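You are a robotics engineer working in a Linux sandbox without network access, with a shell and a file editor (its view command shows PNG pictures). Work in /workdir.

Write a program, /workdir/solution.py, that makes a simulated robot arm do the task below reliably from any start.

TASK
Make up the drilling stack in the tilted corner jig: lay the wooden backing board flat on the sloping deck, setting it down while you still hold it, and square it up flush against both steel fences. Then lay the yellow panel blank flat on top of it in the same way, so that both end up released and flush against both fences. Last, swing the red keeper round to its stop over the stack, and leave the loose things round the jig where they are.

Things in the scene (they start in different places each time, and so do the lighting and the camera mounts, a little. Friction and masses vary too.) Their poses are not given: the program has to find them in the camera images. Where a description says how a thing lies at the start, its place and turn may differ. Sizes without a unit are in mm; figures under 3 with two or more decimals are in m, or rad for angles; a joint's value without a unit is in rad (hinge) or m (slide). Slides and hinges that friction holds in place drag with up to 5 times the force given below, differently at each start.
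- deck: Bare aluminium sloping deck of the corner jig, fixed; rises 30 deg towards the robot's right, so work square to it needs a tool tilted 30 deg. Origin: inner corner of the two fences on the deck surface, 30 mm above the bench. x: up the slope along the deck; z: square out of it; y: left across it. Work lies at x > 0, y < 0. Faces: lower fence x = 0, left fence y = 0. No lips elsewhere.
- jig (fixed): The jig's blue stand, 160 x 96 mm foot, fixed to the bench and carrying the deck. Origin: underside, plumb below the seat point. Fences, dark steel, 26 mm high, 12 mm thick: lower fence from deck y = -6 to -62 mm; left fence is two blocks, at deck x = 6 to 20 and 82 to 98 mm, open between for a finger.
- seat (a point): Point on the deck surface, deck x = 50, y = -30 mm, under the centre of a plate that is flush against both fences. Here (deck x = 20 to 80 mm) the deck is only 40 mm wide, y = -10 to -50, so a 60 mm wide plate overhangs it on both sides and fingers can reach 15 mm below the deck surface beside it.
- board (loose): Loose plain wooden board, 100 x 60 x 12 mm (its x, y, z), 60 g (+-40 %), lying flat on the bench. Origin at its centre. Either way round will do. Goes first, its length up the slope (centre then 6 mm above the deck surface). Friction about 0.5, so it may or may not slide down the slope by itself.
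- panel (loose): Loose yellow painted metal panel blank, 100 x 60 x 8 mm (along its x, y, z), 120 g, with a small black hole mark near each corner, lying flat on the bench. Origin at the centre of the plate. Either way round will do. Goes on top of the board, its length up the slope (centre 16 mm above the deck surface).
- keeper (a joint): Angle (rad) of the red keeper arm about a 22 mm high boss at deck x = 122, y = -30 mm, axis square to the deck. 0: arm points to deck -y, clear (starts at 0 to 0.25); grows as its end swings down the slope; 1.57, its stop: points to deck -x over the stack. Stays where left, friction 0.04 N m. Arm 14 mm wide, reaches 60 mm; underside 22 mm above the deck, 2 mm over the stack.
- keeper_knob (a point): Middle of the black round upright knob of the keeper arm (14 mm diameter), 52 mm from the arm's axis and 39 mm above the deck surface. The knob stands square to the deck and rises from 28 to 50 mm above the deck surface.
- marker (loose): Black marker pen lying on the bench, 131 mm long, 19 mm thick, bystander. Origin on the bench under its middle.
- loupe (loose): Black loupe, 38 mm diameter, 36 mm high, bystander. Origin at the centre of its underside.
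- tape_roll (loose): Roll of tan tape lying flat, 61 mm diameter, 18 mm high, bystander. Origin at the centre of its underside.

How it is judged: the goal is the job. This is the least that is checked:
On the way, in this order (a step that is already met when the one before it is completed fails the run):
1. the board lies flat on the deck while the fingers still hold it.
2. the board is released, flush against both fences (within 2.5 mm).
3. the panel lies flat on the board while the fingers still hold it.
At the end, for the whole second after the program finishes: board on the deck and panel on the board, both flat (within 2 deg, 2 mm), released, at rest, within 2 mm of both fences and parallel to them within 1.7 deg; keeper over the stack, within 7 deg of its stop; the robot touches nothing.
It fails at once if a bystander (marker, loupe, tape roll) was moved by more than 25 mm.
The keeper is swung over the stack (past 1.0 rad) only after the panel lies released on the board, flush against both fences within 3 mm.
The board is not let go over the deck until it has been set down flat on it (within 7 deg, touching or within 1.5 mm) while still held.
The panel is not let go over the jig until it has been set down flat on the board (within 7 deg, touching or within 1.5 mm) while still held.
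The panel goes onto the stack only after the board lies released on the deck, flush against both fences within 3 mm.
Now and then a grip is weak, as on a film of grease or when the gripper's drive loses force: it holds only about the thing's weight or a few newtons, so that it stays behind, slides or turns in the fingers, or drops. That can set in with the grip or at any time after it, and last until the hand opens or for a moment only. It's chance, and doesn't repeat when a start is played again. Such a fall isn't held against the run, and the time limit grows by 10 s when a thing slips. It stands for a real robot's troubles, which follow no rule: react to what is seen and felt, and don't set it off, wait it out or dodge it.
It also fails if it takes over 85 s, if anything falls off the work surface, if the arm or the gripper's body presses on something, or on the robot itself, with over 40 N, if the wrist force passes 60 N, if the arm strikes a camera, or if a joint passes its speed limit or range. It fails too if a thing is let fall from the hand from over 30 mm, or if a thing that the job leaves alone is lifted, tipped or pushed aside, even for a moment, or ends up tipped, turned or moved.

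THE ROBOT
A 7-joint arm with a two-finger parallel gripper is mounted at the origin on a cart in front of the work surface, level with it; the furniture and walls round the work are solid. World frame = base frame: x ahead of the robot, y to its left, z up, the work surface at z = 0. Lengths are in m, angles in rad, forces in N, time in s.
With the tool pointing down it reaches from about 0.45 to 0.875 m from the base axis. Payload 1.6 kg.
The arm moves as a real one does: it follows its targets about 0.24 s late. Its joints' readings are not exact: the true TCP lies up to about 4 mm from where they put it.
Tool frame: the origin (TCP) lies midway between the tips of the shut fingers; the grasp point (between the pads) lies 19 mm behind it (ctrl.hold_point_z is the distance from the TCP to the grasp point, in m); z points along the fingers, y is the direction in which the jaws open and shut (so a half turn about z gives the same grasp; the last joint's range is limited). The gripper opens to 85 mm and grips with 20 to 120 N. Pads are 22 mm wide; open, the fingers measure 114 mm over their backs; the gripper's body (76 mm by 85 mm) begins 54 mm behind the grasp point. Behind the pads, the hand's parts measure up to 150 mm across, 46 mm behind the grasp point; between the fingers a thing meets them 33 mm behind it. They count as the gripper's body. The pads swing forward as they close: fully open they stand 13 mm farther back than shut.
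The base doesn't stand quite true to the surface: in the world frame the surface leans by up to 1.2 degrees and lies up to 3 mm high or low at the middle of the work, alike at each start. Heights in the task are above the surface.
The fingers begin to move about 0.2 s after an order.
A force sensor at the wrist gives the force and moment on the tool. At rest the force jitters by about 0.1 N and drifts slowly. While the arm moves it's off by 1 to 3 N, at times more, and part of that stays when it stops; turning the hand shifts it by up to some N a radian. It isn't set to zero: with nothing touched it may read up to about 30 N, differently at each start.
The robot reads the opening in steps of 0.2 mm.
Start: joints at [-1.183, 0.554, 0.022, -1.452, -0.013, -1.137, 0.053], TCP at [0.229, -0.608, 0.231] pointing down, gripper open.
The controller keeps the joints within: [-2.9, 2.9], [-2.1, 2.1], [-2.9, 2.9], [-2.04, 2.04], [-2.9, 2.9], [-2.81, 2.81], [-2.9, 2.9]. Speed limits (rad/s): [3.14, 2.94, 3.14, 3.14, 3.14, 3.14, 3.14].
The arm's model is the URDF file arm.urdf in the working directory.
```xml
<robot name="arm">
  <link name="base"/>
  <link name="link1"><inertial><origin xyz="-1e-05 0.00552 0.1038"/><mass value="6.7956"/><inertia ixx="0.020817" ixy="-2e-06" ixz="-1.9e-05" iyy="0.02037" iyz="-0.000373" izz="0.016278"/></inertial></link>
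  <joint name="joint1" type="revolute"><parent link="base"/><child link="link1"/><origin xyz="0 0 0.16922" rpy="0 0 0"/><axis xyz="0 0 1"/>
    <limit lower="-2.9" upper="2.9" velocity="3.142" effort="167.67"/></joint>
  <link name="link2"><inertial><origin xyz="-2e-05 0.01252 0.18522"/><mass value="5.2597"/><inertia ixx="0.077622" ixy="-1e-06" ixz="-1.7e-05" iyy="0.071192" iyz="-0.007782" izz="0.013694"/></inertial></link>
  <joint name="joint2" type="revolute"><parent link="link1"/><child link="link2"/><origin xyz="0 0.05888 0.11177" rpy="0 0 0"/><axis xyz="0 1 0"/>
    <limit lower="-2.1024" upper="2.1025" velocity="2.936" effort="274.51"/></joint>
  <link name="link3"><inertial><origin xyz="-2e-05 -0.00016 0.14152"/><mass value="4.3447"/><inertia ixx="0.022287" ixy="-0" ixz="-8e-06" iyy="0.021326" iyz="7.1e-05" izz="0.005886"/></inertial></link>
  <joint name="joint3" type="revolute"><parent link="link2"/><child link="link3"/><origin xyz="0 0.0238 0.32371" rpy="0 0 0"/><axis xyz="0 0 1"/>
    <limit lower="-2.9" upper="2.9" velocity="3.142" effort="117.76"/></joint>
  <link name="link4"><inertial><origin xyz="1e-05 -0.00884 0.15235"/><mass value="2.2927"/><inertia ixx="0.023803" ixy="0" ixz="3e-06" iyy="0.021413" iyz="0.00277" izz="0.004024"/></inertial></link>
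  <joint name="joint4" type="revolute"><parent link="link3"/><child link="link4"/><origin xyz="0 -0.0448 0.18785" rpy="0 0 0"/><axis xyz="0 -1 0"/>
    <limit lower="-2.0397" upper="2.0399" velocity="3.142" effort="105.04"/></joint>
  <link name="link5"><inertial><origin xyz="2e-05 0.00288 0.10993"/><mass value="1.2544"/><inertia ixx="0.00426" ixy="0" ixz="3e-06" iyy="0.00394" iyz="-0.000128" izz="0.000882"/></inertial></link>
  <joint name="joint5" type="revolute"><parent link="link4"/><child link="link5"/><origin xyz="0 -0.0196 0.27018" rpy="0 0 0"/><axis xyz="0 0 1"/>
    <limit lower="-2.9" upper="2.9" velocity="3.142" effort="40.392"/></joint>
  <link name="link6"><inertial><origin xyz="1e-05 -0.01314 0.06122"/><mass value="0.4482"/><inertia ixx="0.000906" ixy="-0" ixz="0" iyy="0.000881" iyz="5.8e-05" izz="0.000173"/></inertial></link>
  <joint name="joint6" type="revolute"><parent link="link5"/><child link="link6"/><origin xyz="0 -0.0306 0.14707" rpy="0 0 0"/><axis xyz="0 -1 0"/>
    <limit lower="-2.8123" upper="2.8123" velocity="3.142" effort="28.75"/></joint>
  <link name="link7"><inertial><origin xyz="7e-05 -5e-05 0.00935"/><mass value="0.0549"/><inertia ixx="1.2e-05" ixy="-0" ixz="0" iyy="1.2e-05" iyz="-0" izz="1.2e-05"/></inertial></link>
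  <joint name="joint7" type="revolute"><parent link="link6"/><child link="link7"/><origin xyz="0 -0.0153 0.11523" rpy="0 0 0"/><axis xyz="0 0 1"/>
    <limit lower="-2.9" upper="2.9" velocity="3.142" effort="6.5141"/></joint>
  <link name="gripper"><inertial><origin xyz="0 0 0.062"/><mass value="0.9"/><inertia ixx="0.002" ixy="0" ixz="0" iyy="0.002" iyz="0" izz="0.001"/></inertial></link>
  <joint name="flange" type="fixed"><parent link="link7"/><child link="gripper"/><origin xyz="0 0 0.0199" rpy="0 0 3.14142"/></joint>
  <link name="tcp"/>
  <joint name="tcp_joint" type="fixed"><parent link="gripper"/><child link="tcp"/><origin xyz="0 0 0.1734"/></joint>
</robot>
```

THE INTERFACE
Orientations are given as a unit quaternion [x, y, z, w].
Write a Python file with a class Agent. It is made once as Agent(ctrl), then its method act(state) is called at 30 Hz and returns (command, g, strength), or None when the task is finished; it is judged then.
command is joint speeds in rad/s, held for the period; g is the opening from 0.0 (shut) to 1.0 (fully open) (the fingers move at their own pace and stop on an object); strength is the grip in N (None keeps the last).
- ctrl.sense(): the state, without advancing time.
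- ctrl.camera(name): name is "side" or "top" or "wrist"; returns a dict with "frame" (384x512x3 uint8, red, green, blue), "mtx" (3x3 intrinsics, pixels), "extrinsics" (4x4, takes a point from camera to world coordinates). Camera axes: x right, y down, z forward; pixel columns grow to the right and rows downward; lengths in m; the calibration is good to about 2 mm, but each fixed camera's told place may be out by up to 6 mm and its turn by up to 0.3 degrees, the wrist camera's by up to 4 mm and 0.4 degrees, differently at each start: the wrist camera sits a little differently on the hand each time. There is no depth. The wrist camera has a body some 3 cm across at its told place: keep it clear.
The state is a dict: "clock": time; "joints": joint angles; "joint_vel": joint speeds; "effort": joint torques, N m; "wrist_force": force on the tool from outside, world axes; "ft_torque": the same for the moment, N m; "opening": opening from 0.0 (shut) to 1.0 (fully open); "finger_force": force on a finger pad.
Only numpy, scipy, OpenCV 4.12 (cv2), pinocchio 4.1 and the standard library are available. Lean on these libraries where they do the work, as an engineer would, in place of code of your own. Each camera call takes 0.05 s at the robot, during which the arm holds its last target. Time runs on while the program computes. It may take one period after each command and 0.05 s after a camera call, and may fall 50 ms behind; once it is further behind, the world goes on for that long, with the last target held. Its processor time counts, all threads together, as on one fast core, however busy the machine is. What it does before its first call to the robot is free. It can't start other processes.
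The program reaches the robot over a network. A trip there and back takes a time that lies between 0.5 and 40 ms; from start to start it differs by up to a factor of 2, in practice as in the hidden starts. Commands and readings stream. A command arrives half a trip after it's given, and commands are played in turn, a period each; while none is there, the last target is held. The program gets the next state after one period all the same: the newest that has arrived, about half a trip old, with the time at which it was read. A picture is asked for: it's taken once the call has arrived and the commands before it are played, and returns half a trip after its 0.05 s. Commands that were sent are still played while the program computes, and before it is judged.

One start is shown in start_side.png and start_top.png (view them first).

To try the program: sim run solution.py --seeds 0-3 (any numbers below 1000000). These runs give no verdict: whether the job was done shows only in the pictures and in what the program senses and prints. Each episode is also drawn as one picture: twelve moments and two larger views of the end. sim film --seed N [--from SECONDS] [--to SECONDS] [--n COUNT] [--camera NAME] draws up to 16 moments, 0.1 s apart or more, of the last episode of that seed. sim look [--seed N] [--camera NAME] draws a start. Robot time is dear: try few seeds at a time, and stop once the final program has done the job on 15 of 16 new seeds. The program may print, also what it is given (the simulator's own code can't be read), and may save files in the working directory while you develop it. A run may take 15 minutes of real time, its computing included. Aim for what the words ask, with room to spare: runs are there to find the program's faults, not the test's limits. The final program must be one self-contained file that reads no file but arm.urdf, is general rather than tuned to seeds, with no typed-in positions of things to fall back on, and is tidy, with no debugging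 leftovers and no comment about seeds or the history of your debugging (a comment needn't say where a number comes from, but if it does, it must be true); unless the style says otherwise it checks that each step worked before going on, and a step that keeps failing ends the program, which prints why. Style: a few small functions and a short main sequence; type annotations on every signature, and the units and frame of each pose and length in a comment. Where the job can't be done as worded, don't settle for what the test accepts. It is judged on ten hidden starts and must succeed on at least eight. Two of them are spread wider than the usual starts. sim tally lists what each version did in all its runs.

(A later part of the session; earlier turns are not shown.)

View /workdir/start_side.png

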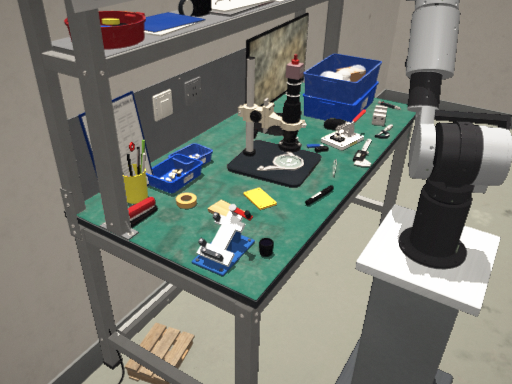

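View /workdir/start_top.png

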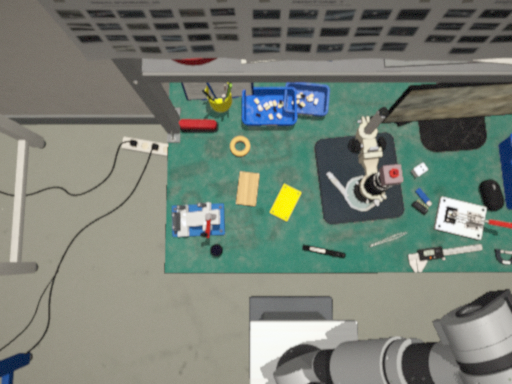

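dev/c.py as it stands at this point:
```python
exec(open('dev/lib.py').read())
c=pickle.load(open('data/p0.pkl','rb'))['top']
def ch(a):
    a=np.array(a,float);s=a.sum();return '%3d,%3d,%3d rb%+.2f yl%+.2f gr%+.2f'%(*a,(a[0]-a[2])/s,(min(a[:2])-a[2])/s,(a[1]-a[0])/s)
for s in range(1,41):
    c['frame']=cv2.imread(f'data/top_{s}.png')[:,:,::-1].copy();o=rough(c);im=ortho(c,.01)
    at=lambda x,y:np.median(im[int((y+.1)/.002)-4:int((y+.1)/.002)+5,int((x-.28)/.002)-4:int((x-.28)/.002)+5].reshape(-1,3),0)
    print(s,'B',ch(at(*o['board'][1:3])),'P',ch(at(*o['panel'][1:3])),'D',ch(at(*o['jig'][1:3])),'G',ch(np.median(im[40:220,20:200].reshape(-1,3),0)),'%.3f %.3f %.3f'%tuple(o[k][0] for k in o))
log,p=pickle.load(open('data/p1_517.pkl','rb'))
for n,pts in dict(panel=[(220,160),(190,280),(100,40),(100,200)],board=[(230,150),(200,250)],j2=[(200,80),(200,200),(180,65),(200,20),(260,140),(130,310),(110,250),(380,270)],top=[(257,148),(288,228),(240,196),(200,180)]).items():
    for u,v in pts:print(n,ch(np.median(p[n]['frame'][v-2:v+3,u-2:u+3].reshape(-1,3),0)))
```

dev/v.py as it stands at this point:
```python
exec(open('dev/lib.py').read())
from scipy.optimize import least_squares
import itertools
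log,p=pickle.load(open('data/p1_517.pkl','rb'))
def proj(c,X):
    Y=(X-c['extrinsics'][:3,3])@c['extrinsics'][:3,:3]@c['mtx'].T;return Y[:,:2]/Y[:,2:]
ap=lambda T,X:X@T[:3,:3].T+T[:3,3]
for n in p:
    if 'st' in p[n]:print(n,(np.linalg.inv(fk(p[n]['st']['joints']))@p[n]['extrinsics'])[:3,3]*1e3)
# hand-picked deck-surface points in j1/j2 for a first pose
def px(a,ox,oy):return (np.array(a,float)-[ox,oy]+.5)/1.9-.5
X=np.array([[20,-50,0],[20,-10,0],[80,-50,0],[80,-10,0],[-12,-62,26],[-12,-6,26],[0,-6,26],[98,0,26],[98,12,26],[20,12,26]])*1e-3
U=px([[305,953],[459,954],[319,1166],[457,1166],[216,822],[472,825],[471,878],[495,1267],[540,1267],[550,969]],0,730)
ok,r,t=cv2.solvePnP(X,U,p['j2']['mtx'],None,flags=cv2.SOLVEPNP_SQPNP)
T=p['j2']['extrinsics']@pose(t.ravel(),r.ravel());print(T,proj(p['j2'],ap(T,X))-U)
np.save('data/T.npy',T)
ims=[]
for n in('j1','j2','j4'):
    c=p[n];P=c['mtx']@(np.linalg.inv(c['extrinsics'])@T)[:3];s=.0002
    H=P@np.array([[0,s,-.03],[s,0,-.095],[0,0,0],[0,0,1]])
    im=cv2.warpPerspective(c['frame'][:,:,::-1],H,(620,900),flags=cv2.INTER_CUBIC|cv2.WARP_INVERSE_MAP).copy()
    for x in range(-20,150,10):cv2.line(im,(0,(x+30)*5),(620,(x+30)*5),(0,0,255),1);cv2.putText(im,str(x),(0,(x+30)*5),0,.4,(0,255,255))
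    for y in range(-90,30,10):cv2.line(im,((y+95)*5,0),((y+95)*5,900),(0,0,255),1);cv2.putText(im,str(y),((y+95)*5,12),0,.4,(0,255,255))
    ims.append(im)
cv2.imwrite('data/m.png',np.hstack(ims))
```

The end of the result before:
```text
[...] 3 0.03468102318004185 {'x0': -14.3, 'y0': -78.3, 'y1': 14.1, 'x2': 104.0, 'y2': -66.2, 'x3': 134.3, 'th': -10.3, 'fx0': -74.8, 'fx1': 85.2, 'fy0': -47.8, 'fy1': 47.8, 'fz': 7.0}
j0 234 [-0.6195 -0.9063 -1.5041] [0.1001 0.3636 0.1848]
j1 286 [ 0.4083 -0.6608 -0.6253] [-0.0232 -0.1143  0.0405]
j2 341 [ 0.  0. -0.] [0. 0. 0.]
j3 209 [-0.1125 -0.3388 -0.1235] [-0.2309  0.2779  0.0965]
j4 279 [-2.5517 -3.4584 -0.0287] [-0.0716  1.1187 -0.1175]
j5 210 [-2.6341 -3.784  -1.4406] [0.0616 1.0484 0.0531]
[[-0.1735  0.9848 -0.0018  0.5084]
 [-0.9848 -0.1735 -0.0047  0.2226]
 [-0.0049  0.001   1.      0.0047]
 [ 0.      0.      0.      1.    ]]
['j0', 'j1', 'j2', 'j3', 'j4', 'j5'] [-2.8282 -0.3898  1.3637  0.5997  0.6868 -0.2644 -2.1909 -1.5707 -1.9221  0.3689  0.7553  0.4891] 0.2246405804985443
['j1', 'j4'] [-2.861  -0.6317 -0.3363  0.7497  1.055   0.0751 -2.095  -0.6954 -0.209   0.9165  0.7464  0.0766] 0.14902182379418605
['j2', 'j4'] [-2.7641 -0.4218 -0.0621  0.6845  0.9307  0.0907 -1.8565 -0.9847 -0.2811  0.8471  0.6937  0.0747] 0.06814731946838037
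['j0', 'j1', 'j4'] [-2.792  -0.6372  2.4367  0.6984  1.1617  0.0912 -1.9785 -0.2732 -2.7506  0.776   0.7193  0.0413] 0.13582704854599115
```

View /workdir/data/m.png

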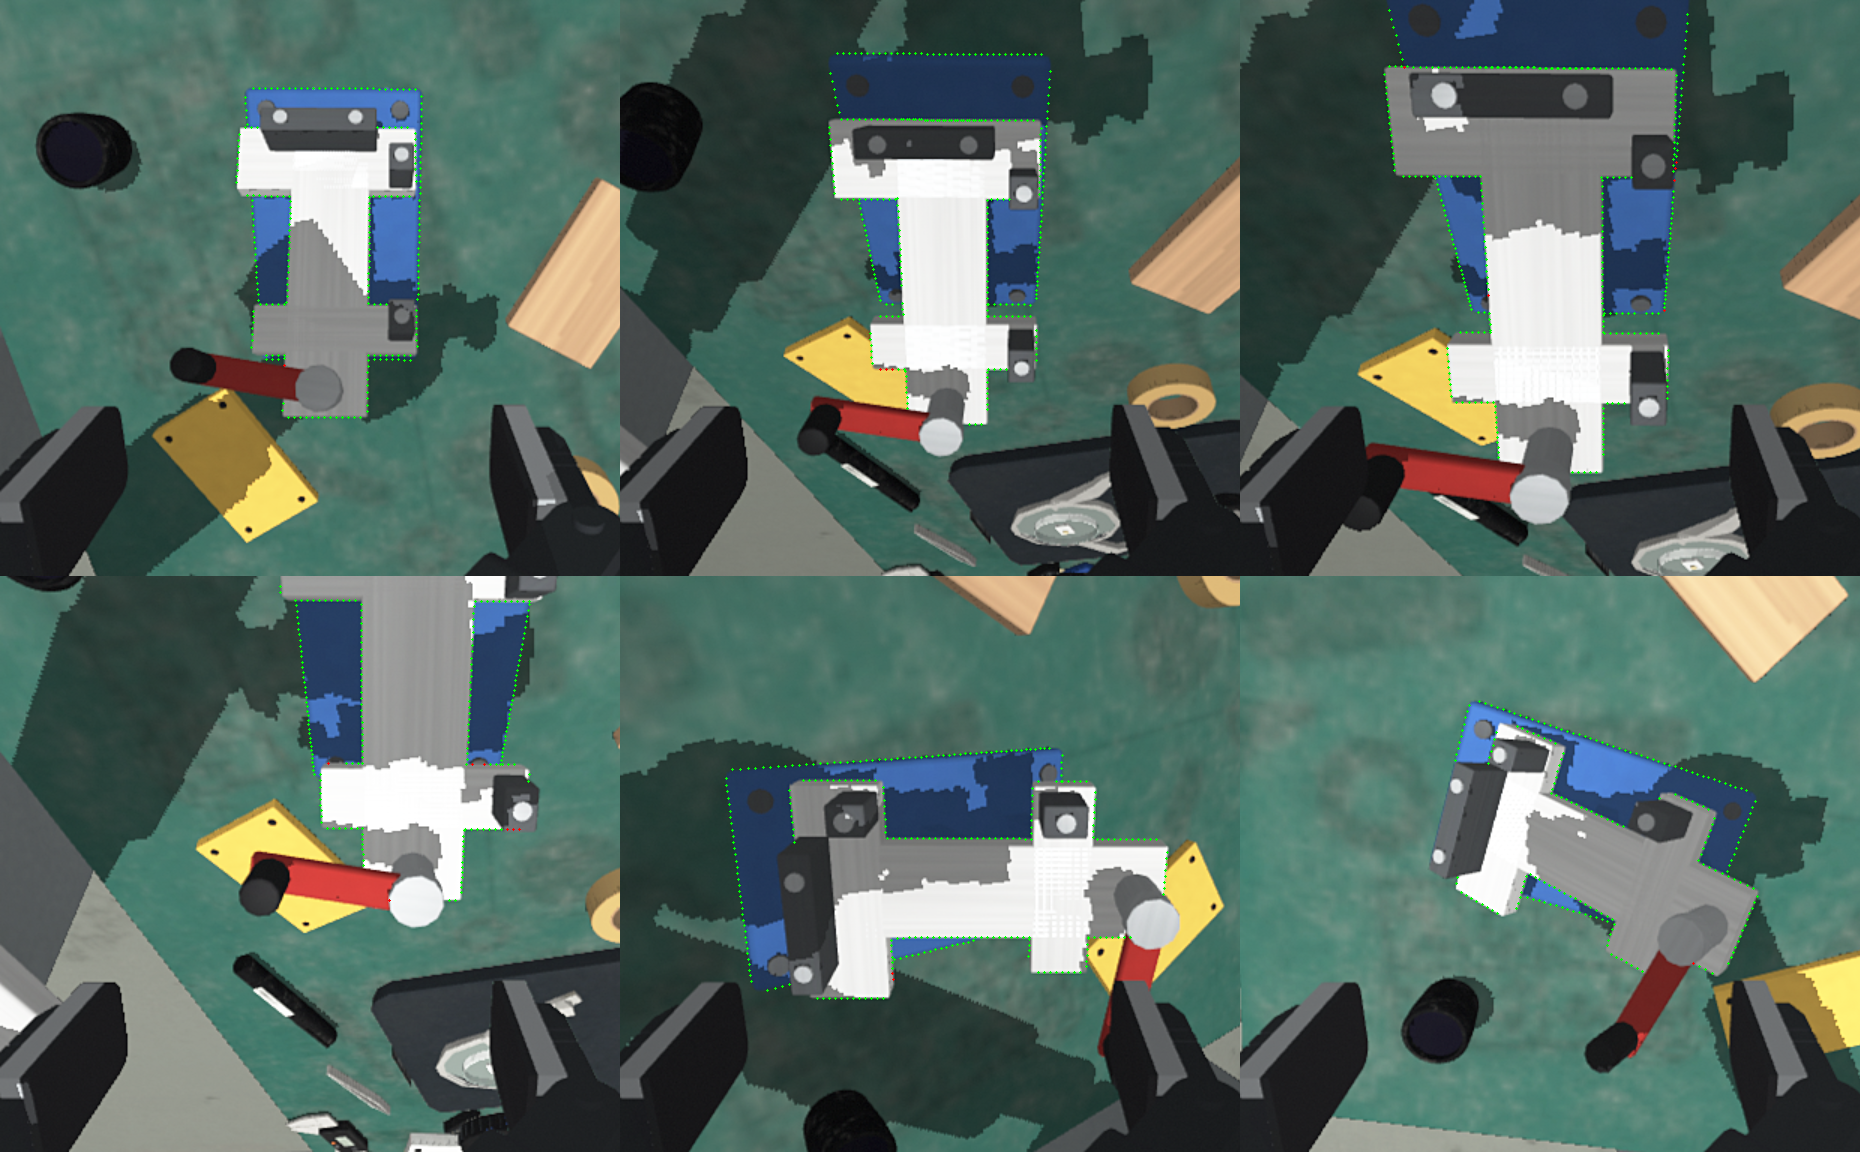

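```bash
cd /workdir; cat > solution.py <<'E'
"""Stack the board and the panel in the tilted corner jig, then close the keeper.

The top camera says roughly where things are, the wrist camera measures them by fitting
box models to colour edges, and the last millimetres are found with the force sensor.

Lengths are in m, angles in rad, forces in N and times in s. A pose is a 4x4 matrix that
takes points from the thing's own frame to the world frame, unless a comment names another.
"""
from collections.abc import Generator, Iterable
from itertools import product
from typing import Any, NamedTuple

import cv2
import numpy as np
import pinocchio as pin
from numpy.linalg import inv, norm
from scipy.interpolate import PchipInterpolator
from scipy.ndimage import correlate1d
from scipy.optimize import least_squares

Array = np.ndarray
Steps = Generator[Array, None, Any]  # yields one joint target per control period


class Retry(Exception):
    """A step did not work, but may on another try."""


class GiveUp(Exception):
    """The job cannot be finished."""


# ---------------------------------------------------------------- geometry

def frame(xyz: Iterable[float] = (0, 0, 0), turn: Iterable[float] = (0, 0, 0)) -> Array:
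    """Pose from a position and a rotation vector, both in the parent frame."""
    pose = np.eye(4)
    pose[:3, :3] = pin.exp3(np.array(turn, float))
    pose[:3, 3] = xyz
    return pose


def apply(pose: Array, points: Array) -> Array:
    """Points (n x 3) taken into the parent frame of a pose, or of each of a stack of poses."""
    return points @ np.swapaxes(pose[..., :3, :3], -1, -2) + pose[..., None, :3, 3]


def tilt(pose: Array) -> float:
    """Angle between the z axes of a pose and of its parent frame."""
    return float(np.arccos(np.clip(pose[2, 2], -1, 1)))


class Box(NamedTuple):
    """A block of one colour: pose of its centre in the thing's frame, and its half sizes."""
    colour: str
    pose: Array
    half: Array


def box(colour: str, *spans_mm: tuple[float, float], base: Array = np.eye(4)) -> Box:
    """Box from its x, y and z spans in mm, in the frame `base`."""
    low, high = np.array(spans_mm).T / 1000
    return Box(colour, base @ frame((low + high) / 2), (high - low) / 2)


def fill(boxes: list[Box]) -> Array:
    """Points at most 6 mm apart throughout the boxes, in the thing's frame."""
    grids = [product(*(np.linspace(-h, h, int(h / 0.003) + 2) for h in b.half)) for b in boxes]
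    return np.vstack([apply(b.pose, np.array(list(grid))) for b, grid in zip(boxes, grids)])


def distance(boxes: list[Box], points: Array) -> Array:
    """Per point (in the thing's frame), its gap to the nearest box; negative inside one."""
    return np.min([(abs(apply(inv(b.pose), points)) - b.half).max(1) for b in boxes], axis=0)


# ---------------------------------------------------------------- the things

SEAT = np.array([0.050, -0.030, 0.0])  # deck frame
STAND = frame(SEAT, (0, np.pi / 6, 0)) @ frame((0, 0, -0.055))  # jig's underside, deck frame
# Deck frame. Sizes that the task does not give were measured in wrist camera pictures.
JIG = [box("grey", (-14, 20), (-78, 14), (-10, 0)),
       box("grey", (-14, 134), (-50, -10), (-10, 0)),
       box("grey", (80, 104), (-66, 14), (-10, 0)),
       box("blue", (-75, 85), (-48, 48), (0, 7), base=STAND)]
FITTINGS = [box("grey", (-12, 0), (-62, -6), (0, 28)),       # lower fence
            box("grey", (6, 20), (0, 12), (0, 28)),          # left fence, lower block
            box("grey", (82, 98), (0, 12), (0, 28)),         # left fence, upper block
            box("red", (108, 132), (-90, -20), (22, 34)),    # open keeper and its boss
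            box("grey", (102, 129), (-89, -73), (28, 50))]   # knob of the open keeper
JIG_POINTS = fill(JIG + FITTINGS)
KEEPER = [box("red", (-7, 7), (-44, -12), (22, 28))]  # bare part of the arm, keeper frame
KNOB_RADIUS = 0.052  # from the keeper's axis
KEEPER_STOP = 1.57


class Plate(NamedTuple):
    """A 100 x 60 mm plate. Its frame: middle of its underside, x along its length, z up."""
    name: str
    thickness: float
    level: float  # height of its underside above the deck when stacked

    @property
    def boxes(self) -> list[Box]:
        return [box(self.name, (-50, 50), (-30, 30), (0, 1000 * self.thickness))]

    @property
    def seated(self) -> Array:
        """Its pose when flush in the corner, deck frame."""
        return frame(SEAT + (0, 0, self.level))


BOARD, PANEL = Plate("board", 0.012, 0.0), Plate("panel", 0.008, 0.012)
PLATE_WIDTH = 0.060


def keeper_frame(angle: float) -> Array:
    """The keeper's pose in the deck frame: origin on its axis at the deck, arm along -y."""
    return frame((0.122, -0.030, 0), (0, 0, -angle))


def misfit(plate: Plate, pose: Array) -> tuple[float, float, float]:
    """A plate's widest gap to a fence, height above its seat, and tilt; pose in the deck frame."""
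    corners = apply(pose, np.array(list(product((-0.05, 0.05), (-0.03, 0.03), [0.0]))))
    gap = max(np.sort(corners[:, 0])[1], np.sort(-corners[:, 1])[1])
    return gap, abs(pose[2, 3] - plate.level), tilt(pose)


# ---------------------------------------------------------------- vision

class View(NamedTuple):
    """A picture as one 0..1 map per colour, with the camera's intrinsics and pose."""
    colours: dict[str, Array]
    mtx: Array
    pose: Array


def colour_maps(rgb: Array) -> dict[str, Array]:
    """How much each pixel looks like each colour, by channel ratios, which shadows leave alone."""
    def ramp(x: Array, zero: float, one: float) -> Array:
        return np.clip((x - zero) / (one - zero), 0, 1)

    r, g, b = cv2.split(rgb.astype(np.float32))
    total = r + g + b + 1
    yellow = (np.minimum(r, g) - b) / total
    chroma = (np.maximum(np.maximum(r, g), b) - np.minimum(np.minimum(r, g), b)) / total
    return {"grey": ramp(chroma, 0.09, 0.02),
            "blue": ramp((b - g) / total, 0.0, 0.14),
            "red": ramp((r - g) / total, 0.15, 0.30),
            "bench": ramp((g - np.maximum(r, b - 0.03 * total)) / total, 0.0, 0.04),
            "board": np.minimum(ramp(yellow, 0.01, 0.055), ramp(yellow, 0.17, 0.125)),
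            "panel": ramp(yellow, 0.10, 0.16)}


def project(view: View, points: Array) -> Array:
    """Pixels (column, row) of world points."""
    rays = (points - view.pose[:3, 3]) @ view.pose[:3, :3] @ view.mtx.T
    return rays[..., :2] / rays[..., 2:]


def unproject(view: View, pixels: Array, plane: Array) -> Array:
    """Where the pixels' rays meet the xy plane of a pose, as points in that pose's frame."""
    camera = inv(plane) @ view.pose
    rays = np.c_[pixels, np.ones(len(pixels))] @ inv(view.mtx).T @ camera[:3, :3].T
    return camera[:3, 3] - rays * camera[2, 3] / rays[:, 2:]


def sample(view: View, colour: str, pixels: Array) -> Array:
    """A colour map's values at an n x m x 2 array of pixels."""
    return cv2.remap(view.colours[colour], pixels.astype(np.float32), None, cv2.INTER_LINEAR,
                     borderMode=cv2.BORDER_REPLICATE)


def blobs(view: View, colour: str) -> list[Array]:
    """Outlines, in pixels, of the patches of a colour."""
    mask = cv2.morphologyEx(np.uint8(view.colours[colour] > 0.5), cv2.MORPH_OPEN, np.ones((3, 3)))
    return [c[:, 0] for c in cv2.findContours(mask, cv2.RETR_EXTERNAL, cv2.CHAIN_APPROX_NONE)[0]]


def contrast(view: View, boxes: list[Box], poses: Array) -> Array:
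    """Per pose, how much more each top face's colour shows 3 mm inside its rim than outside."""
    rim = np.array([p for p in product(np.linspace(-1, 1, 7), repeat=2) if max(np.abs(p)) == 1])
    score = np.zeros(len(poses))
    for b, sign in product(boxes, (1, -1)):
        ring = np.c_[rim * (b.half[:2] - sign * 0.003), np.full(len(rim), b.half[2])]
        score += sign * sample(view, b.colour, project(view, apply(poses @ b.pose, ring))).mean(1)
    return score / len(boxes)


def silhouette(view: View, b: Box, pose: Array) -> tuple[Array, Array]:
    """Points (thing's frame) round a box's outline, and the outward normal there in the picture."""
    corners = apply(b.pose, np.array(list(product((-1, 1), repeat=3))) * b.half)
    pixels = project(view, apply(pose, corners))
    hull = cv2.convexHull(pixels.astype(np.float32), returnPoints=False).ravel()
    points, normals = [], []
    for i, j in zip(hull, np.roll(hull, -1)):
        du, dv = pixels[j] - pixels[i]
        length = np.hypot(du, dv)
        along = np.linspace(0, 1, min(int(length / 4), 60) + 2)[1:-1, None]
        points.append(corners[i] + along * (corners[j] - corners[i]))
        normals.append(np.tile([dv / length, -du / length], (len(along), 1)))
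    return np.vstack(points), np.vstack(normals)


def find_edges(view: View, b: Box, pose: Array, reach: int) -> tuple[Array, Array, Array]:
    """Look up to `reach` pixels either side of a box's outline for the end of its colour.

    Returns the outline's points and normals, and per point the edge's place along the
    normal in pixels (nan where none was found).
    """
    points, normals = silhouette(view, b, pose)
    pixels = project(view, apply(pose, points))
    offsets = np.arange(-reach - 3, reach + 3.1, 0.5)
    profiles = sample(view, b.colour, pixels[:, None] + offsets[:, None] * normals[:, None])
    fall = correlate1d(profiles, np.r_[np.ones(6), 0, -np.ones(6)] / 6, axis=1, mode="nearest")
    best = np.argmax(fall * np.exp(-0.25 * (offsets / reach) ** 2), axis=1)
    found = (fall[np.arange(len(best)), best] > 0.5) & (abs(offsets[best]) < reach)
    edges = np.where(found, (pixels * normals).sum(1) + offsets[best], np.nan)
    shown = ((pixels > 3) & (pixels < np.array(view.colours[b.colour].shape[::-1]) - 4)).all(1)
    return points[shown], normals[shown], edges[shown]


def fit(view: View, boxes: list[Box], guess: Array,
        slack: Iterable[float] = (0.02, 0.02, 0.02, 0.2, 0.2, 0.2)) -> tuple[Array, float]:
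    """The pose near `guess` that puts the boxes' outlines on their colour edges.

    `slack` is the guess's likely error along and about its own axes. Also returns the
    share of the outline that ends up within a pixel of an edge.
    """
    def misses(x: Array) -> Array:
        pixels = project(view, apply(guess @ frame(*(x * slack).reshape(2, 3)), points))
        return np.r_[((pixels * normals).sum(1) - edges)[np.isfinite(edges)], x]

    x, pose = np.zeros(6), guess
    for reach in (20, 12, 6, 3):
        found = [find_edges(view, b, pose, reach) for b in boxes]
        points, normals, edges = map(np.concatenate, zip(*found))
        if np.isfinite(edges).sum() < 25:
            return guess, 0.0
        x = least_squares(misses, x, loss="cauchy", f_scale=reach / 4, max_nfev=15).x
        pose = guess @ frame(*(x * slack).reshape(2, 3))
    return pose, (abs(misses(x)[:-6]) < 1).sum() / len(edges)


def search_jig(view: View, stands: list[Array], span: float, turn: float) -> Array:
    """Best deck pose on a grid of level shifts (+-span) and turns (+-turn) of the stand poses."""
    shifts = np.arange(-span, span + 1e-6, 0.003)
    grid = np.array([frame((x, y, 0), (0, 0, a)) @ inv(STAND)
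                     for x, y, a in product(shifts, shifts, np.arange(-turn, turn + 1e-6, 0.04))])
    poses = np.vstack([stand @ grid for stand in stands])
    return poses[np.argmax(contrast(view, JIG, poses))]


def spot_jig(view: View) -> Array:
    """Rough deck pose from the top view, taking each small red patch in turn for the keeper."""
    keeper = apply(inv(STAND) @ keeper_frame(0.12), np.array([[0, -0.028, 0.028]]))[0]
    plane = frame((0, 0, keeper[2]))
    patches = [unproject(view, outline, plane) for outline in blobs(view, "red")]
    stands = [frame(patch.mean(0), (0, 0, yaw)) @ frame((-keeper[0], -keeper[1], 0))
              for patch in patches if np.ptp(patch, axis=0).max() < 0.07
              for yaw in np.linspace(-1, 1, 21) - np.pi / 2]
    if not stands:
        raise GiveUp("the top camera shows no red keeper")
    return search_jig(view, [search_jig(view, stands, 0.006, 0) @ STAND], 0.009, 0.12)


def measure_jig(view: View, rough: Array) -> Array:
    """Deck pose from a wrist view, given one that is good to about 20 mm."""
    deck, share = fit(view, JIG, search_jig(view, [rough @ STAND], 0.021, 0.08))
    if share < 0.3:
        raise GiveUp("the wrist camera does not recognise the jig")
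    return deck


def mount_error(cameras: list[Array], decks: list[Array]) -> Array:
    """True wrist camera pose in its told frame: the one that makes two sightings agree."""
    def misses(x: Array) -> Array:
        error = frame(0.003 * x[:3], 0.01 * x[3:])
        first, second = (apply(camera @ error @ inv(camera) @ deck, JIG_POINTS[::200])
                         for camera, deck in zip(cameras, decks))
        return np.r_[(first - second).ravel() / 0.001, x]

    x = least_squares(misses, np.zeros(6)).x
    return frame(0.003 * x[:3], 0.01 * x[3:])


def spot_plate(view: View, plate: Plate, floor: Array) -> tuple[Array, float]:
    """Rough pose of the plate if it lies on the xy plane of `floor`, and its misfit in size."""
    best = floor, np.inf
    for outline in blobs(view, plate.name):
        flat = unproject(view, outline, floor @ frame((0, 0, plate.thickness)))[:, :2]
        (x, y), (length, width), degrees = cv2.minAreaRect(flat.astype(np.float32))
        if length < width:
            length, width, degrees = width, length, degrees + 90
        filled = np.sqrt(cv2.contourArea(flat.astype(np.float32)) / (0.1 * PLATE_WIDTH))
        error = abs(length - 0.1) + abs(width - PLATE_WIDTH) + 0.1 * abs(filled - 1)
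        if error < best[1]:
            best = floor @ frame((x, y, 0), (0, 0, np.radians(degrees))), error
    return best


def keeper_angle(view: View, deck: Array) -> float:
    """The keeper's joint angle as a wrist view shows it."""
    angles = np.arange(-0.1, 1.75, 0.01)
    scores = contrast(view, KEEPER, np.array([deck @ keeper_frame(a) for a in angles]))
    if scores.max() < 0.15:
        raise GiveUp("the wrist camera does not show the keeper")
    return float(angles[scores > 0.9 * scores.max()].mean())


# ---------------------------------------------------------------- arm and hand

PERIOD = 1 / 30
LAG = 0.2  # a little under the time by which the arm trails its target
MODEL = pin.buildModelFromUrdf("arm.urdf")
DATA, TCP = MODEL.createData(), MODEL.getFrameId("tcp")
JOINT_LIMITS = np.array([2.85, 2.05, 2.85, 2.025, 2.85, 2.75, 2.8])
JOINT_SPEEDS = np.array([1.5, 1.2, 1.5, 1.5, 1.8, 1.8, 2.3])  # rad/s
ELBOW_STOP = -2.02
POSTURE = np.array([0.4, 0.6, 0.0, -1.8, 0.0, -0.8, 0.0])  # seed for the inverse kinematics
CRUISE = 0.175  # TCP height at which a held plate clears the jig
SHELF_X = 0.63  # greatest world x of the TCP at that height; beyond, the wrist nears the shelf
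# Bearing, radius and height of the TCP on its way in, over the tall things on the bench.
WAY_IN = [(-0.8, 0.46, 0.42), (-0.3, 0.42, 0.45), (0.1, 0.44, 0.41)]
ASIDE = (1.15, 0.50, 0.25)  # likewise, where the arm hides nothing from the top camera

FACING = frame(turn=(0, np.pi, 0))  # tool onto an xy plane, camera on the plane's -x side
HALF_TURN = frame(turn=(0, 0, np.pi))
FULL_OPENING, NARROW_OPENING, FORK_OPENING = 0.085, 0.070, 0.026
GRIP_FORCE = 50.0
TIP_GAP = 0.0015  # from the fingertips to the underside of a held plate
MAX_OFF_CENTRE = 0.013  # grip offset along a plate that lets a finger into the left fence's gap
# Tool frame: what the hand at its narrow opening sweeps as it advances along z.
HAND = [box("finger", (-11, 11), (35, 50), (-300, -8)),
        box("finger", (-11, 11), (-50, -35), (-300, -8)),
        box("links", (-20, 20), (-69, 69), (-300, -45)),
        box("body", (-40, 40), (-43, 43), (-300, -70)),
        box("camera", (0, 97), (0, 40), (-300, -120))]


def tip_setback(opening: float) -> float:
    """How far behind the TCP the fingertips stand: the pads swing on 57 mm links."""
    return 0.057 - np.sqrt(0.057 ** 2 - (opening / 2 - 0.005) ** 2)


GRIP = FACING @ frame((0, 0, tip_setback(PLATE_WIDTH) - TIP_GAP))  # tool pose, plate frame


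def tool_pose(joints: Array) -> Array:
    """Forward kinematics."""
    pin.framesForwardKinematics(MODEL, DATA, joints)
    return DATA.oMf[TCP].homogeneous


def newton(pose: Array, seed: Array, locked: int, value: float) -> Array:
    """Joints near `seed` for a tool pose, with one joint locked at a value; nan if none."""
    joints, free = seed.copy(), np.arange(7) != locked
    joints[locked] = value
    for _ in range(30):
        error = pin.log6(inv(tool_pose(joints)) @ pose).vector
        if abs(error).max() < 1e-6:
            return joints
        step = np.linalg.solve(pin.computeFrameJacobian(MODEL, DATA, joints, TCP)[:, free], error)
        joints[free] += step / max(1, abs(step).max() / 0.4)
    return np.full(7, np.nan)


def solve(pose: Array, seed: Array = POSTURE) -> Array:
    """Inverse kinematics: elbow straight up, or swung left where that alone gets close enough."""
    joints = newton(pose, seed, 2, 0.0)
    if joints[3] < ELBOW_STOP:
        joints = newton(pose, newton(pose, joints, 2, -0.5), 3, ELBOW_STOP)
    joints[6] = (joints[6] + np.pi) % (2 * np.pi) - np.pi
    return joints


def allowed(joints: Array) -> bool:
    """Whether joint positions exist and are safely within range."""
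    return bool((abs(joints) < JOINT_LIMITS).all())


def pointing_down(bearing: float, radius: float, height: float) -> Array:
    """Upright tool pose at cylindrical world coordinates, camera outwards."""
    return frame(turn=(0, 0, bearing)) @ frame((radius, 0, height)) @ HALF_TURN @ FACING


def backed(pose: Array, length: float) -> Array:
    """A tool pose drawn back along the fingers."""
    return pose @ frame((0, 0, -length))


def cruising(pose: Array) -> Array:
    """A tool pose drawn back to the height at which it is safe to travel."""
    high = backed(pose, max(CRUISE - pose[2, 3], 0) / max(-pose[2, 2], 0.5))
    high[0, 3] = min(high[0, 3], SHELF_X)
    return high


def straight_path(start: Array, goal: Array) -> list[Array]:
    """Joint waypoints that take the TCP straight to a pose, the last joint not passing its end."""
    end = solve(goal)
    if not allowed(end):
        raise Retry("a pose is out of the arm's reach")
    first, last = (tool_pose(np.r_[joints[:6], 0]) for joints in (start, end))
    turn = pin.log3(first[:3, :3].T @ last[:3, :3])
    path = [start]
    for u in np.linspace(0, 1, 13)[1:]:
        pose = first @ frame(turn=u * turn) @ frame(turn=(0, 0, start[6] + u * (end[6] - start[6])))
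        pose[:3, 3] = first[:3, 3] + u * (last[:3, 3] - first[:3, 3])
        path.append(solve(pose, path[-1]))
    return path[1:]


def choose_grasp(plate_pose: Array, obstacles: Array) -> Array:
    """Tool pose in the plate's frame: near its middle, in reach, and clear of the world points."""
    def merit(grasp: Array) -> float:
        tool = plate_pose @ grasp
        joints = solve(tool)
        if not (allowed(joints) and allowed(solve(cruising(tool)))):
            return -np.inf
        room = min(distance(HAND, apply(inv(tool), obstacles)).min(), 0.008)
        far_camera = max(tool[0, 3] + 0.09 * tool[0, 0] - 0.70, 0)
        return (room - 0.12 * abs(grasp[0, 3]) - 0.5 * abs(grasp[1, 3]) - 0.1 * far_camera
                - 0.0005 * abs(joints[6] + 0.6) - 0.01 * max(abs(joints[2]) - 0.8, 0))

    offsets = product((0, -0.005, 0.005, -0.01, 0.01, -0.02, 0.02, -0.03, 0.03), (0, -0.002, 0.002))
    return max((frame((x, y, 0)) @ turn @ GRIP
                for (x, y), turn in product(offsets, (np.eye(4), HALF_TURN))), key=merit)


class Robot:
    """Motions and senses. Methods that take time are generators of joint targets."""

    def __init__(self, ctrl: Any) -> None:
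        self.ctrl = ctrl
        self.state = ctrl.sense()
        self.target = np.array(self.state["joints"], float)
        self.opening = FULL_OPENING  # as ordered
        self.carrying = False
        self.mount = inv(self.pose) @ ctrl.camera("wrist")["extrinsics"]  # as told, tool frame
        self.mount_error = np.eye(4)  # true wrist camera pose in its told frame

    @property
    def pose(self) -> Array:
        """Tool pose as the joints read it."""
        return tool_pose(np.array(self.state["joints"], float))

    @property
    def aim(self) -> Array:
        """Tool pose as ordered."""
        return tool_pose(self.target)

    @property
    def force(self) -> Array:
        """Wrist force, world axes, with the sensor's offset in it."""
        return np.array(self.state["wrist_force"], float)

    def holds_plate(self) -> bool:
        """Whether the jaws are shut on something as wide as a plate."""
        return self.opening == 0 and abs(self.state["opening"] * FULL_OPENING - PLATE_WIDTH) < 0.005

    def look(self, camera: str = "wrist") -> View:
        """Take a picture."""
        shot = self.ctrl.camera(camera)
        pose = shot["extrinsics"] @ (self.mount_error if camera == "wrist" else np.eye(4))
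        return View(colour_maps(shot["frame"]), shot["mtx"], pose)

    def step(self, joints: Array) -> Steps:
        """Order a joint target for one period, watching for a lost plate."""
        if not allowed(joints) or abs(joints - self.target).max() > 2.7 * PERIOD:
            raise Retry("a move would take the arm past its limits")
        yield joints
        if self.carrying and not self.holds_plate():
            raise Retry("it slipped out of the fingers")

    def wait(self, seconds: float) -> Steps:
        """Hold the target."""
        for _ in range(round(seconds / PERIOD)):
            yield from self.step(self.target)

    def follow(self, waypoints: list[Array], speed: float) -> Steps:
        """Pass through joint waypoints from rest to rest, the TCP no faster than `speed` m/s."""
        path = np.array([self.target, *waypoints])
        if not allowed(path):
            raise Retry("a path leaves the arm's reach")
        tips = np.array([tool_pose(joints)[:3, 3] for joints in path])
        legs = np.maximum((abs(np.diff(path, axis=0)) / JOINT_SPEEDS).max(1),
                          norm(np.diff(tips, axis=0), axis=1) / speed) + 1e-6
        curve = PchipInterpolator(np.r_[0, np.cumsum(legs)] / legs.sum(), path)
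        count = int(max(np.pi / 2 * legs.sum(), 0.9 * np.sqrt(legs.sum())) / PERIOD) + 1
        for joints in curve(0.5 - 0.5 * np.cos(np.pi * np.arange(1, count + 1) / count)):
            yield from self.step(joints)

    def move(self, goal: Array, speed: float = 0.3) -> Steps:
        """Move straight to a tool pose."""
        yield from self.follow(straight_path(self.target, goal), speed)

    def travel(self, goal: Array) -> Steps:
        """Go up, across at cruising height and down to a tool pose."""
        yield from self.move(cruising(self.aim))
        yield from self.move(cruising(goal), 0.4)
        yield from self.move(goal)

    def nudge(self, shift: Array) -> Steps:
        """Shift the tool's target by a small world vector within one period."""
        yield from self.step(solve(frame(shift) @ self.aim, self.target))

    def feel(self, direction: Array, reach: float, speed: float, zero: Array,
             limit: float = 3.0, leaning: Iterable[Array] = ()) -> Steps:
        """Creep along a world direction until `limit` newtons resist; returns whether they did.

        `zero` is the force reading with nothing touched. Along each direction in `leaning`
        a light contact is kept up on the way.
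        """
        for _ in range(round((reach / speed + LAG) / PERIOD)):
            if (zero - self.force) @ direction > limit:
                yield from self.nudge(-LAG * speed * direction)
                return True
            yield from self.nudge((speed * direction + self.lean(leaning, zero)) * PERIOD)
        return False

    def lean(self, directions: Iterable[Array], zero: Array) -> Array:
        """World velocity that brings the push along each direction to 2 N."""
        return sum((0.0002 * (2.0 - (zero - self.force) @ d) * d for d in directions), np.zeros(3))

    def set_jaws(self, opening: float, seconds: float) -> Steps:
        """Order an opening and give the fingers time."""
        self.opening, self.carrying = opening, False
        yield from self.wait(seconds)


# ---------------------------------------------------------------- the job

TRIES = 4
OVERLOOK = frame((0.082, -0.030, 0.080)) @ FACING  # deck frame: no fence hides the stack
SIDELONG = frame((0.055, -0.035, 0.110), (0, 0, 1.2)) @ FACING  # deck frame: the hand turned
ENTRY_HEIGHT = 0.038  # above the deck: a plate's underside just over the fences and the keeper
FLUSH, SEATED, FLAT = 0.0015, 0.003, 0.05  # greatest gap, height and tilt of a plate, as seen


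class Agent:
    """Runs the job, one joint target per call of `act`."""

    def __init__(self, ctrl: Any) -> None:
        self.robot = Robot(ctrl)
        self.deck = np.eye(4)
        self.top = self.robot.look("top")  # the latest view from the top camera
        self.keeper = 0.0  # joint angle
        self.tip_error = 0.0  # how much farther the fingers must go than the wrist camera says
        self.steps = self.job()

    def act(self, state: dict[str, Any]) -> tuple[Array, float, float] | None:
        robot = self.robot
        robot.state = state
        try:
            target = next(self.steps)
        except StopIteration:
            return None
        except (GiveUp, Retry) as reason:
            print(f"Stopped: {reason}")
            return None
        speeds, robot.target = (target - robot.target) / PERIOD, target
        return speeds, robot.opening / FULL_OPENING, GRIP_FORCE

    def job(self) -> Steps:
        """The main sequence."""
        yield from self.survey()
        yield from self.stack(BOARD)
        yield from self.stack(PANEL)
        yield from self.close_keeper()
        print("Done: both plates are stacked flush and the keeper is at its stop.")

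    def survey(self) -> Steps:
        """Measure the jig from two sides, which also calibrates the cameras."""
        robot = self.robot
        rough = spot_jig(self.top)
        way_in = [pointing_down(*point) for point in WAY_IN] + [cruising(rough @ SIDELONG)]
        yield from robot.follow([solve(pose) for pose in way_in], 1.0)
        views, decks = [], [rough]
        for viewpoint in (SIDELONG, OVERLOOK):
            yield from robot.move(decks[-1] @ viewpoint)
            yield from robot.wait(0.5)
            views.append(robot.look())
            decks.append(measure_jig(views[-1], decks[-1]))
        self.keeper = keeper_angle(views[-1], decks[-1])
        robot.mount_error = mount_error([view.pose for view in views], decks[1:])
        self.deck = views[-1].pose @ robot.mount_error @ inv(views[-1].pose) @ decks[-1]
        shift = (self.deck @ STAND - rough @ STAND)[:3, 3]
        self.top = self.top._replace(pose=frame(shift) @ self.top.pose)

    def stack(self, plate: Plate) -> Steps:
        """Get a plate into the corner from wherever it lies, and check that it is flush."""
        home = pose = self.spot(plate)
        for _ in range(TRIES):
            try:
                if pose is None:
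                    yield from self.clear_view()
                    pose = self.spot(plate)
                held = yield from self.pick(plate, pose)
                yield from self.lay(plate, held)
                pose = yield from self.inspect(plate)
                gap, height, slope = misfit(plate, inv(self.deck) @ pose)
                if gap < FLUSH and height < SEATED and slope < FLAT:
                    return
                print(f"The {plate.name} is not flush and flat: its gap is {1000 * gap:.1f} mm.")
            except Retry as reason:
                print(f"The {plate.name} is not stacked yet: {reason}.")
                yield from self.put_back(home)
                pose = None
        raise GiveUp(f"the {plate.name} could not be stacked in {TRIES} tries")

    def floors(self, plate: Plate) -> list[Array]:
        """Poses of the planes that a plate may lie on: the bench and its place on the deck."""
        return [self.deck @ STAND, self.deck @ plate.seated]

    def spot(self, plate: Plate) -> Array:
        """Rough pose of a plate from the top view."""
        (on_bench, error), (on_deck, _) = (spot_plate(self.top, plate, floor)
                                           for floor in self.floors(plate))
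        if error > 0.09:
            raise GiveUp(f"the top camera does not show the {plate.name}")
        over_jig = (abs((inv(self.deck @ STAND) @ on_deck)[:2, 3]) < (0.08, 0.05)).all()
        return on_deck if over_jig else on_bench

    def clear_view(self) -> Steps:
        """Move the arm aside and take a new top view."""
        yield from self.robot.travel(pointing_down(*ASIDE))
        yield from self.robot.wait(0.2)
        self.top = self.robot.look("top")._replace(pose=self.top.pose)

    def obstacles(self, plate: Plate, pose: Array) -> Array:
        """World points of the jig and of whatever else the top view shows round a plate."""
        plane = self.deck @ STAND @ frame((0, 0, 0.012))
        pixels = np.argwhere(self.top.colours["bench"] < 0.3)[:, ::-1]
        clutter = apply(plane, unproject(self.top, pixels, plane))
        gap = distance(plate.boxes, apply(inv(pose), clutter))
        return np.vstack([apply(self.deck, JIG_POINTS), clutter[(gap > 0.008) & (gap < 0.04)]])

    def measure(self, plate: Plate, guess: Array) -> Array:
        """Pose of a loose plate from a new wrist view."""
        view = self.robot.look()
        guesses = [guess] + [spot_plate(view, plate, floor)[0] for floor in self.floors(plate)]
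        pose, share = max((fit(view, plate.boxes, g) for g in guesses), key=lambda found: found[1])
        if share < 0.45:
            raise Retry("the wrist camera does not show it clearly")
        return pose if pose[:3, 0] @ guess[:3, 0] > 0 else pose @ HALF_TURN

    def pick(self, plate: Plate, rough: Array) -> Steps:
        """Look closely at a plate and grip it; returns its expected pose in the tool frame."""
        robot = self.robot
        robot.opening = NARROW_OPENING
        obstacles = self.obstacles(plate, rough)
        viewpoint = backed(rough @ choose_grasp(rough, obstacles), 0.09)
        while distance(HAND, apply(inv(viewpoint), obstacles)).min() < 0.008:
            viewpoint = backed(viewpoint, 0.02)
        yield from robot.travel(viewpoint)
        yield from robot.wait(0.4)
        pose = self.measure(plate, rough)
        bench = self.deck @ STAND
        local = inv(bench) @ pose
        on_bench = tilt(local) < 0.06 and local[2, 3] < 0.006
        if on_bench:
            pose = bench @ frame(local[:3, 3], (0, 0, np.arctan2(local[1, 0], local[0, 0])))
        grasp = choose_grasp(pose, obstacles)
        tool = pose @ grasp
        if tool[:3, 0] @ robot.aim[:3, 0] < 0.9:
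            yield from robot.travel(backed(tool, 0.09))
        yield from robot.move(backed(tool, 0.04))
        if on_bench:
            yield from self.touch_bench(tool)
        else:
            yield from self.reach_in(backed(tool, -self.tip_error))
        yield from self.grip()
        return inv(frame((grasp[0, 3], 0, 0)) @ GRIP) if grasp[0, 0] < 0 else \
            inv(frame((-grasp[0, 3], 0, 0)) @ GRIP)

    def touch_bench(self, tool: Array) -> Steps:
        """Lower the open fingers to the bench at a tool pose, and rise to gripping height."""
        robot = self.robot
        rise = TIP_GAP + tip_setback(NARROW_OPENING) - tip_setback(PLATE_WIDTH)
        yield from robot.move(backed(tool, 0.008 - rise), 0.1)
        yield from robot.wait(0.35)
        if not (yield from robot.feel(tool[:3, 2], 0.016, 0.008, robot.force)):
            raise Retry("the fingers did not meet the bench")
        self.tip_error = (inv(tool) @ robot.pose)[2, 3] - rise
        yield from robot.move(backed(tool, -self.tip_error))

    def reach_in(self, tool: Array) -> Steps:
        """Advance the open fingers to a tool pose round a plate that is not flat on the bench."""
        robot = self.robot
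        yield from robot.move(backed(tool, 0.025), 0.1)
        yield from robot.wait(0.35)
        if not (yield from robot.feel(tool[:3, 2], 0.025 - 0.015 * LAG, 0.015, robot.force, 4.0)):
            return
        yield from robot.move(backed(robot.pose, 0.004))

    def grip(self) -> Steps:
        """Shut the jaws, and once more if they do not grip a plate firmly."""
        robot = self.robot
        for _ in range(2):
            yield from robot.set_jaws(0.0, 0.65)
            if robot.holds_plate() and robot.state["finger_force"] > GRIP_FORCE / 2:
                robot.carrying = True
                return
            yield from robot.set_jaws(NARROW_OPENING, 0.7)
        raise Retry("the fingers got no firm grip on it")

    def in_hand(self, plate: Plate, expected: Array) -> Array:
        """Pose of the held plate in the tool frame, from a new wrist view."""
        robot = self.robot
        view = robot.look()._replace(pose=robot.mount @ robot.mount_error)
        held, share = fit(view, plate.boxes, expected, (0.02, 0.004, 0.01, 0.001, 0.2, 0.01))
        if share < 0.4:
            raise Retry("it has shifted in the fingers")
        return held

    def seating(self, plate: Plate, held: Array) -> Array:
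        """Tool pose that sets the held plate down midway between lower fence and keeper."""
        if abs(held[0, 3]) > MAX_OFF_CENTRE or tilt(FACING @ held) > 0.2:
            raise Retry("it is held too far off centre or askew")
        room = 0.022 - 0.007 / np.cos(self.keeper) - 0.034 * np.tan(self.keeper)
        return self.deck @ frame((min(room / 2, 0.005), -0.004, 0)) @ plate.seated @ inv(held)

    def lay(self, plate: Plate, held: Array) -> Steps:
        """Carry the plate over, set it down, slide it to both fences and let go."""
        robot = self.robot
        upslope, left, normal = self.deck[:3, :3].T
        yield from robot.move(backed(robot.aim, 0.04), 0.15)
        held = self.in_hand(plate, held)
        yield from robot.travel(cruising(self.seating(plate, held)))
        drop = ENTRY_HEIGHT - plate.level
        for _ in range(2):
            held = self.in_hand(plate, held)
            yield from robot.move(frame(drop * normal) @ self.seating(plate, held), 0.2)
        yield from robot.wait(0.3)
        zero = robot.force
        if (yield from robot.feel(-normal, drop - 0.010, 0.025, zero, 5.0)):
            raise Retry("it met something on the way down")
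        yield from robot.feel(-normal, 0.008, 0.006, zero)
        yield from robot.feel(-upslope, 0.009, 0.006, zero, 5.0, [-normal])
        yield from robot.feel(left, 0.008, 0.006, zero, 7.0, [-normal, -upslope])
        for _ in range(12):
            yield from robot.nudge(robot.lean([-normal, -upslope, left], zero) * PERIOD)
        _, height, slope = misfit(plate, inv(self.deck) @ robot.pose @ self.in_hand(plate, held))
        if height > SEATED or slope > 1.5 * FLAT:
            raise Retry("it does not lie flat")
        yield from robot.set_jaws(NARROW_OPENING + 0.004, 0.5)

    def inspect(self, plate: Plate) -> Steps:
        """Draw the hand back from a released plate; returns the plate's pose."""
        robot = self.robot
        yield from robot.move(frame(0.035 * self.deck[:3, 2]) @ robot.aim, 0.15)
        yield from robot.move(self.deck @ OVERLOOK)
        yield from robot.wait(0.5)
        return self.measure(plate, self.deck @ plate.seated)

    def put_back(self, home: Array) -> Steps:
        """Free the hand: a plate still in it is set down on the bench at the pose `home`."""
        robot = self.robot
        robot.carrying = False
        yield from robot.wait(0.3)
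        if robot.holds_plate():
            tool = home @ choose_grasp(home, apply(self.deck, JIG_POINTS))
            yield from robot.travel(backed(tool, 0.055))
            yield from robot.wait(0.4)
            yield from robot.feel(tool[:3, 2], 0.06, 0.018, robot.force, 4.0)
            yield from robot.set_jaws(NARROW_OPENING, 0.5)
        yield from robot.move(backed(robot.aim, 0.04), 0.15)
        robot.opening = NARROW_OPENING

    def fork(self, angle: float) -> Array:
        """Tool pose with the knob midway between the pads, at a keeper angle.

        The hand turns less than the keeper does, to spare the last joint's range.
        """
        skew = 0.25 * (KEEPER_STOP - angle)
        knob = frame((0, -KNOB_RADIUS, 0.035), (0, 0, np.pi / 2 - skew))
        return self.deck @ keeper_frame(angle) @ knob @ FACING

    def close_keeper(self) -> Steps:
        """Push the knob round with one pad until the stop is felt, and check the result."""
        robot = self.robot
        play = (FORK_OPENING / 2 - 0.007) / KNOB_RADIUS  # angle by which the hand leads the knob
        for _ in range(TRIES):
            self.keeper = keeper_angle(robot.look(), self.deck)
            if self.keeper > KEEPER_STOP - 0.06:
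                return
            robot.opening = FORK_OPENING
            yield from robot.move(backed(self.fork(self.keeper), 0.04))
            yield from robot.move(self.fork(self.keeper), 0.1)
            angles = np.linspace(self.keeper, max(KEEPER_STOP + play - 0.12, self.keeper), 16)
            yield from robot.follow([solve(self.fork(angle)) for angle in angles], 0.07)
            yield from robot.wait(0.35)
            left = self.deck[:3, 1]
            yield from robot.feel(left, 0.010, 0.007, robot.force, 6.0)
            yield from robot.move(self.fork(KEEPER_STOP))
            yield from robot.move(backed(robot.aim, 0.03), 0.15)
            robot.opening = FULL_OPENING
            yield from robot.move(self.deck @ OVERLOOK)
            yield from robot.wait(0.6)
        raise GiveUp("the keeper does not reach its stop")
E
cat > dev/off.py <<'E'
import sys,time,pickle;sys.path.insert(0,'.')
from solution import *
np.set_printoptions(precision=3,suppress=True,linewidth=170)
log,p=pickle.load(open('data/p1_517.pkl','rb'))
V=lambda c,e=np.eye(4):View(colour_maps(c['frame']),c['mtx'],c['extrinsics']@e)
def show(T):return np.r_[T[:3,3]*1e3,np.degrees(pin.log3(T[:3,:3]))]
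t=time.process_time();rough=spot_jig(V(p['top']));print('spot',time.process_time()-t,show(rough@STAND))
ds=[]
for n in('j4','j2'):
    t=time.process_time();ds.append(measure_jig(V(p[n]),rough));print(n,time.process_time()-t,show(ds[-1]@STAND),fit(V(p[n]),JIG,ds[-1])[1],keeper_angle(V(p[n]),ds[-1]))
e=mount_error([p[n]['extrinsics'] for n in('j4','j2')],ds);print(show(e))
C=p['j2']['extrinsics'];deck=C@e@inv(C)@ds[1];print(show(deck@STAND))
for n,pl in(('panel',PANEL),('board',BOARD),('g0.85',BOARD),('g0.5',BOARD),('j0',BOARD),('j0',PANEL)):
    v=V(p[n],e);g,er=spot_plate(v,pl,deck@STAND);t=time.process_time();T,s=fit(v,pl.boxes,g);L=inv(deck@STAND)@T;print(n,er,s,show(L),np.degrees(tilt(L)),time.process_time()-t)
m=inv(tool_pose(p['grip']['st']['joints']))@p['grip']['extrinsics']
for n in('grip','held'):
    T,s=fit(V(p[n])._replace(pose=m@e),BOARD.boxes,inv(GRIP),(0.02,0.004,0.01,0.001,0.2,0.01));print(n,s,show(GRIP@T))
# registered top views
ref=p['top'];g0=cv2.cvtColor(ref['frame'],cv2.COLOR_RGB2GRAY);sift=cv2.SIFT_create();mask=np.zeros_like(g0);mask[85:275,160:]=255;k0,d0=sift.detectAndCompute(g0,mask)
ims=[]
for s in range(1,41):
    im=cv2.imread(f'data/top_{s}.png')[:,:,::-1].copy();k,d=sift.detectAndCompute(cv2.cvtColor(im,cv2.COLOR_RGB2GRAY),None)
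    ms=[a for a,b in cv2.BFMatcher().knnMatch(d0,d,2) if a.distance<.75*b.distance]
    A,_=cv2.estimateAffinePartial2D(np.float32([k[a.trainIdx].pt for a in ms]),np.float32([k0[a.queryIdx].pt for a in ms]))
    v=View(colour_maps(im),inv(np.vstack([A,[0,0,1]]))@ref['mtx'],ref['extrinsics'])
    a=Agent.__new__(Agent);a.top=v;a.deck=spot_jig(v);J=a.deck@STAND
    out='%2d jig %.3f %.3f %4.0f c%.2f'%(s,*J[:2,3],np.degrees(np.arctan2(J[1,0],J[0,0])),contrast(v,JIG,a.deck[None])[0])
    qs=np.array([solve(x) for x in(a.deck@OVERLOOK,a.deck@SIDELONG,a.deck@BOARD.seated@GRIP,a.fork(0),a.fork(1.6))]);out+=' q3 %.2f q7 %.2f %s'%(qs[:,2].min(),qs[:,6].min(),allowed(qs))
    big=cv2.resize(im[:,:,::-1],None,fx=2,fy=2)
    for b in JIG:
        for u in project(v,apply(a.deck,silhouette(v,b,a.deck)[0])):cv2.circle(big,tuple(int(x) for x in (u+.5)*2),1,(255,0,255),-1)
    for pl in(BOARD,PANEL):
        P=a.spot(pl);ob=a.obstacles(pl,P);t=time.process_time();g=choose_grasp(P,ob);t=time.process_time()-t;T=P@g;n=len(JIG_POINTS)
        out+=' | %.3f %.3f r%.3f e%.3f g%3.0f %2.0f jig%4.0f cl%4.0f q3 %.2f'%(*P[:2,3],norm(P[:2,3]),spot_plate(v,pl,J)[1],*g[:2,3]*1e3,1e3*distance(HAND,apply(inv(T),ob[:n])).min(),1e3*distance(HAND,apply(inv(T),ob[n:])).min(initial=.099),solve(T)[2])
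        for u in project(v,ob[n:]):cv2.circle(big,tuple(int(x) for x in (u+.5)*2),0,(0,0,255),-1)
        for y in(-.05,.05):cv2.line(big,*[tuple(int(x) for x in (u+.5)*2) for u in project(v,apply(T,np.array([[-.011,y,-.01],[.011,y,-.01]])))],(255,255,255),2)
    print(out,'%.2f'%t);ims.append(big[220:540,310:690])
cv2.imwrite('data/m.png',np.vstack([np.hstack(ims[i*5:i*5+5]) for i in range(4)]))
cv2.imwrite('data/m2.png',np.vstack([np.hstack(ims[i*5:i*5+5]) for i in range(4,8)]))
E
OMP_NUM_THREADS=1 OPENBLAS_NUM_THREADS=1 python3 dev/off.py
```

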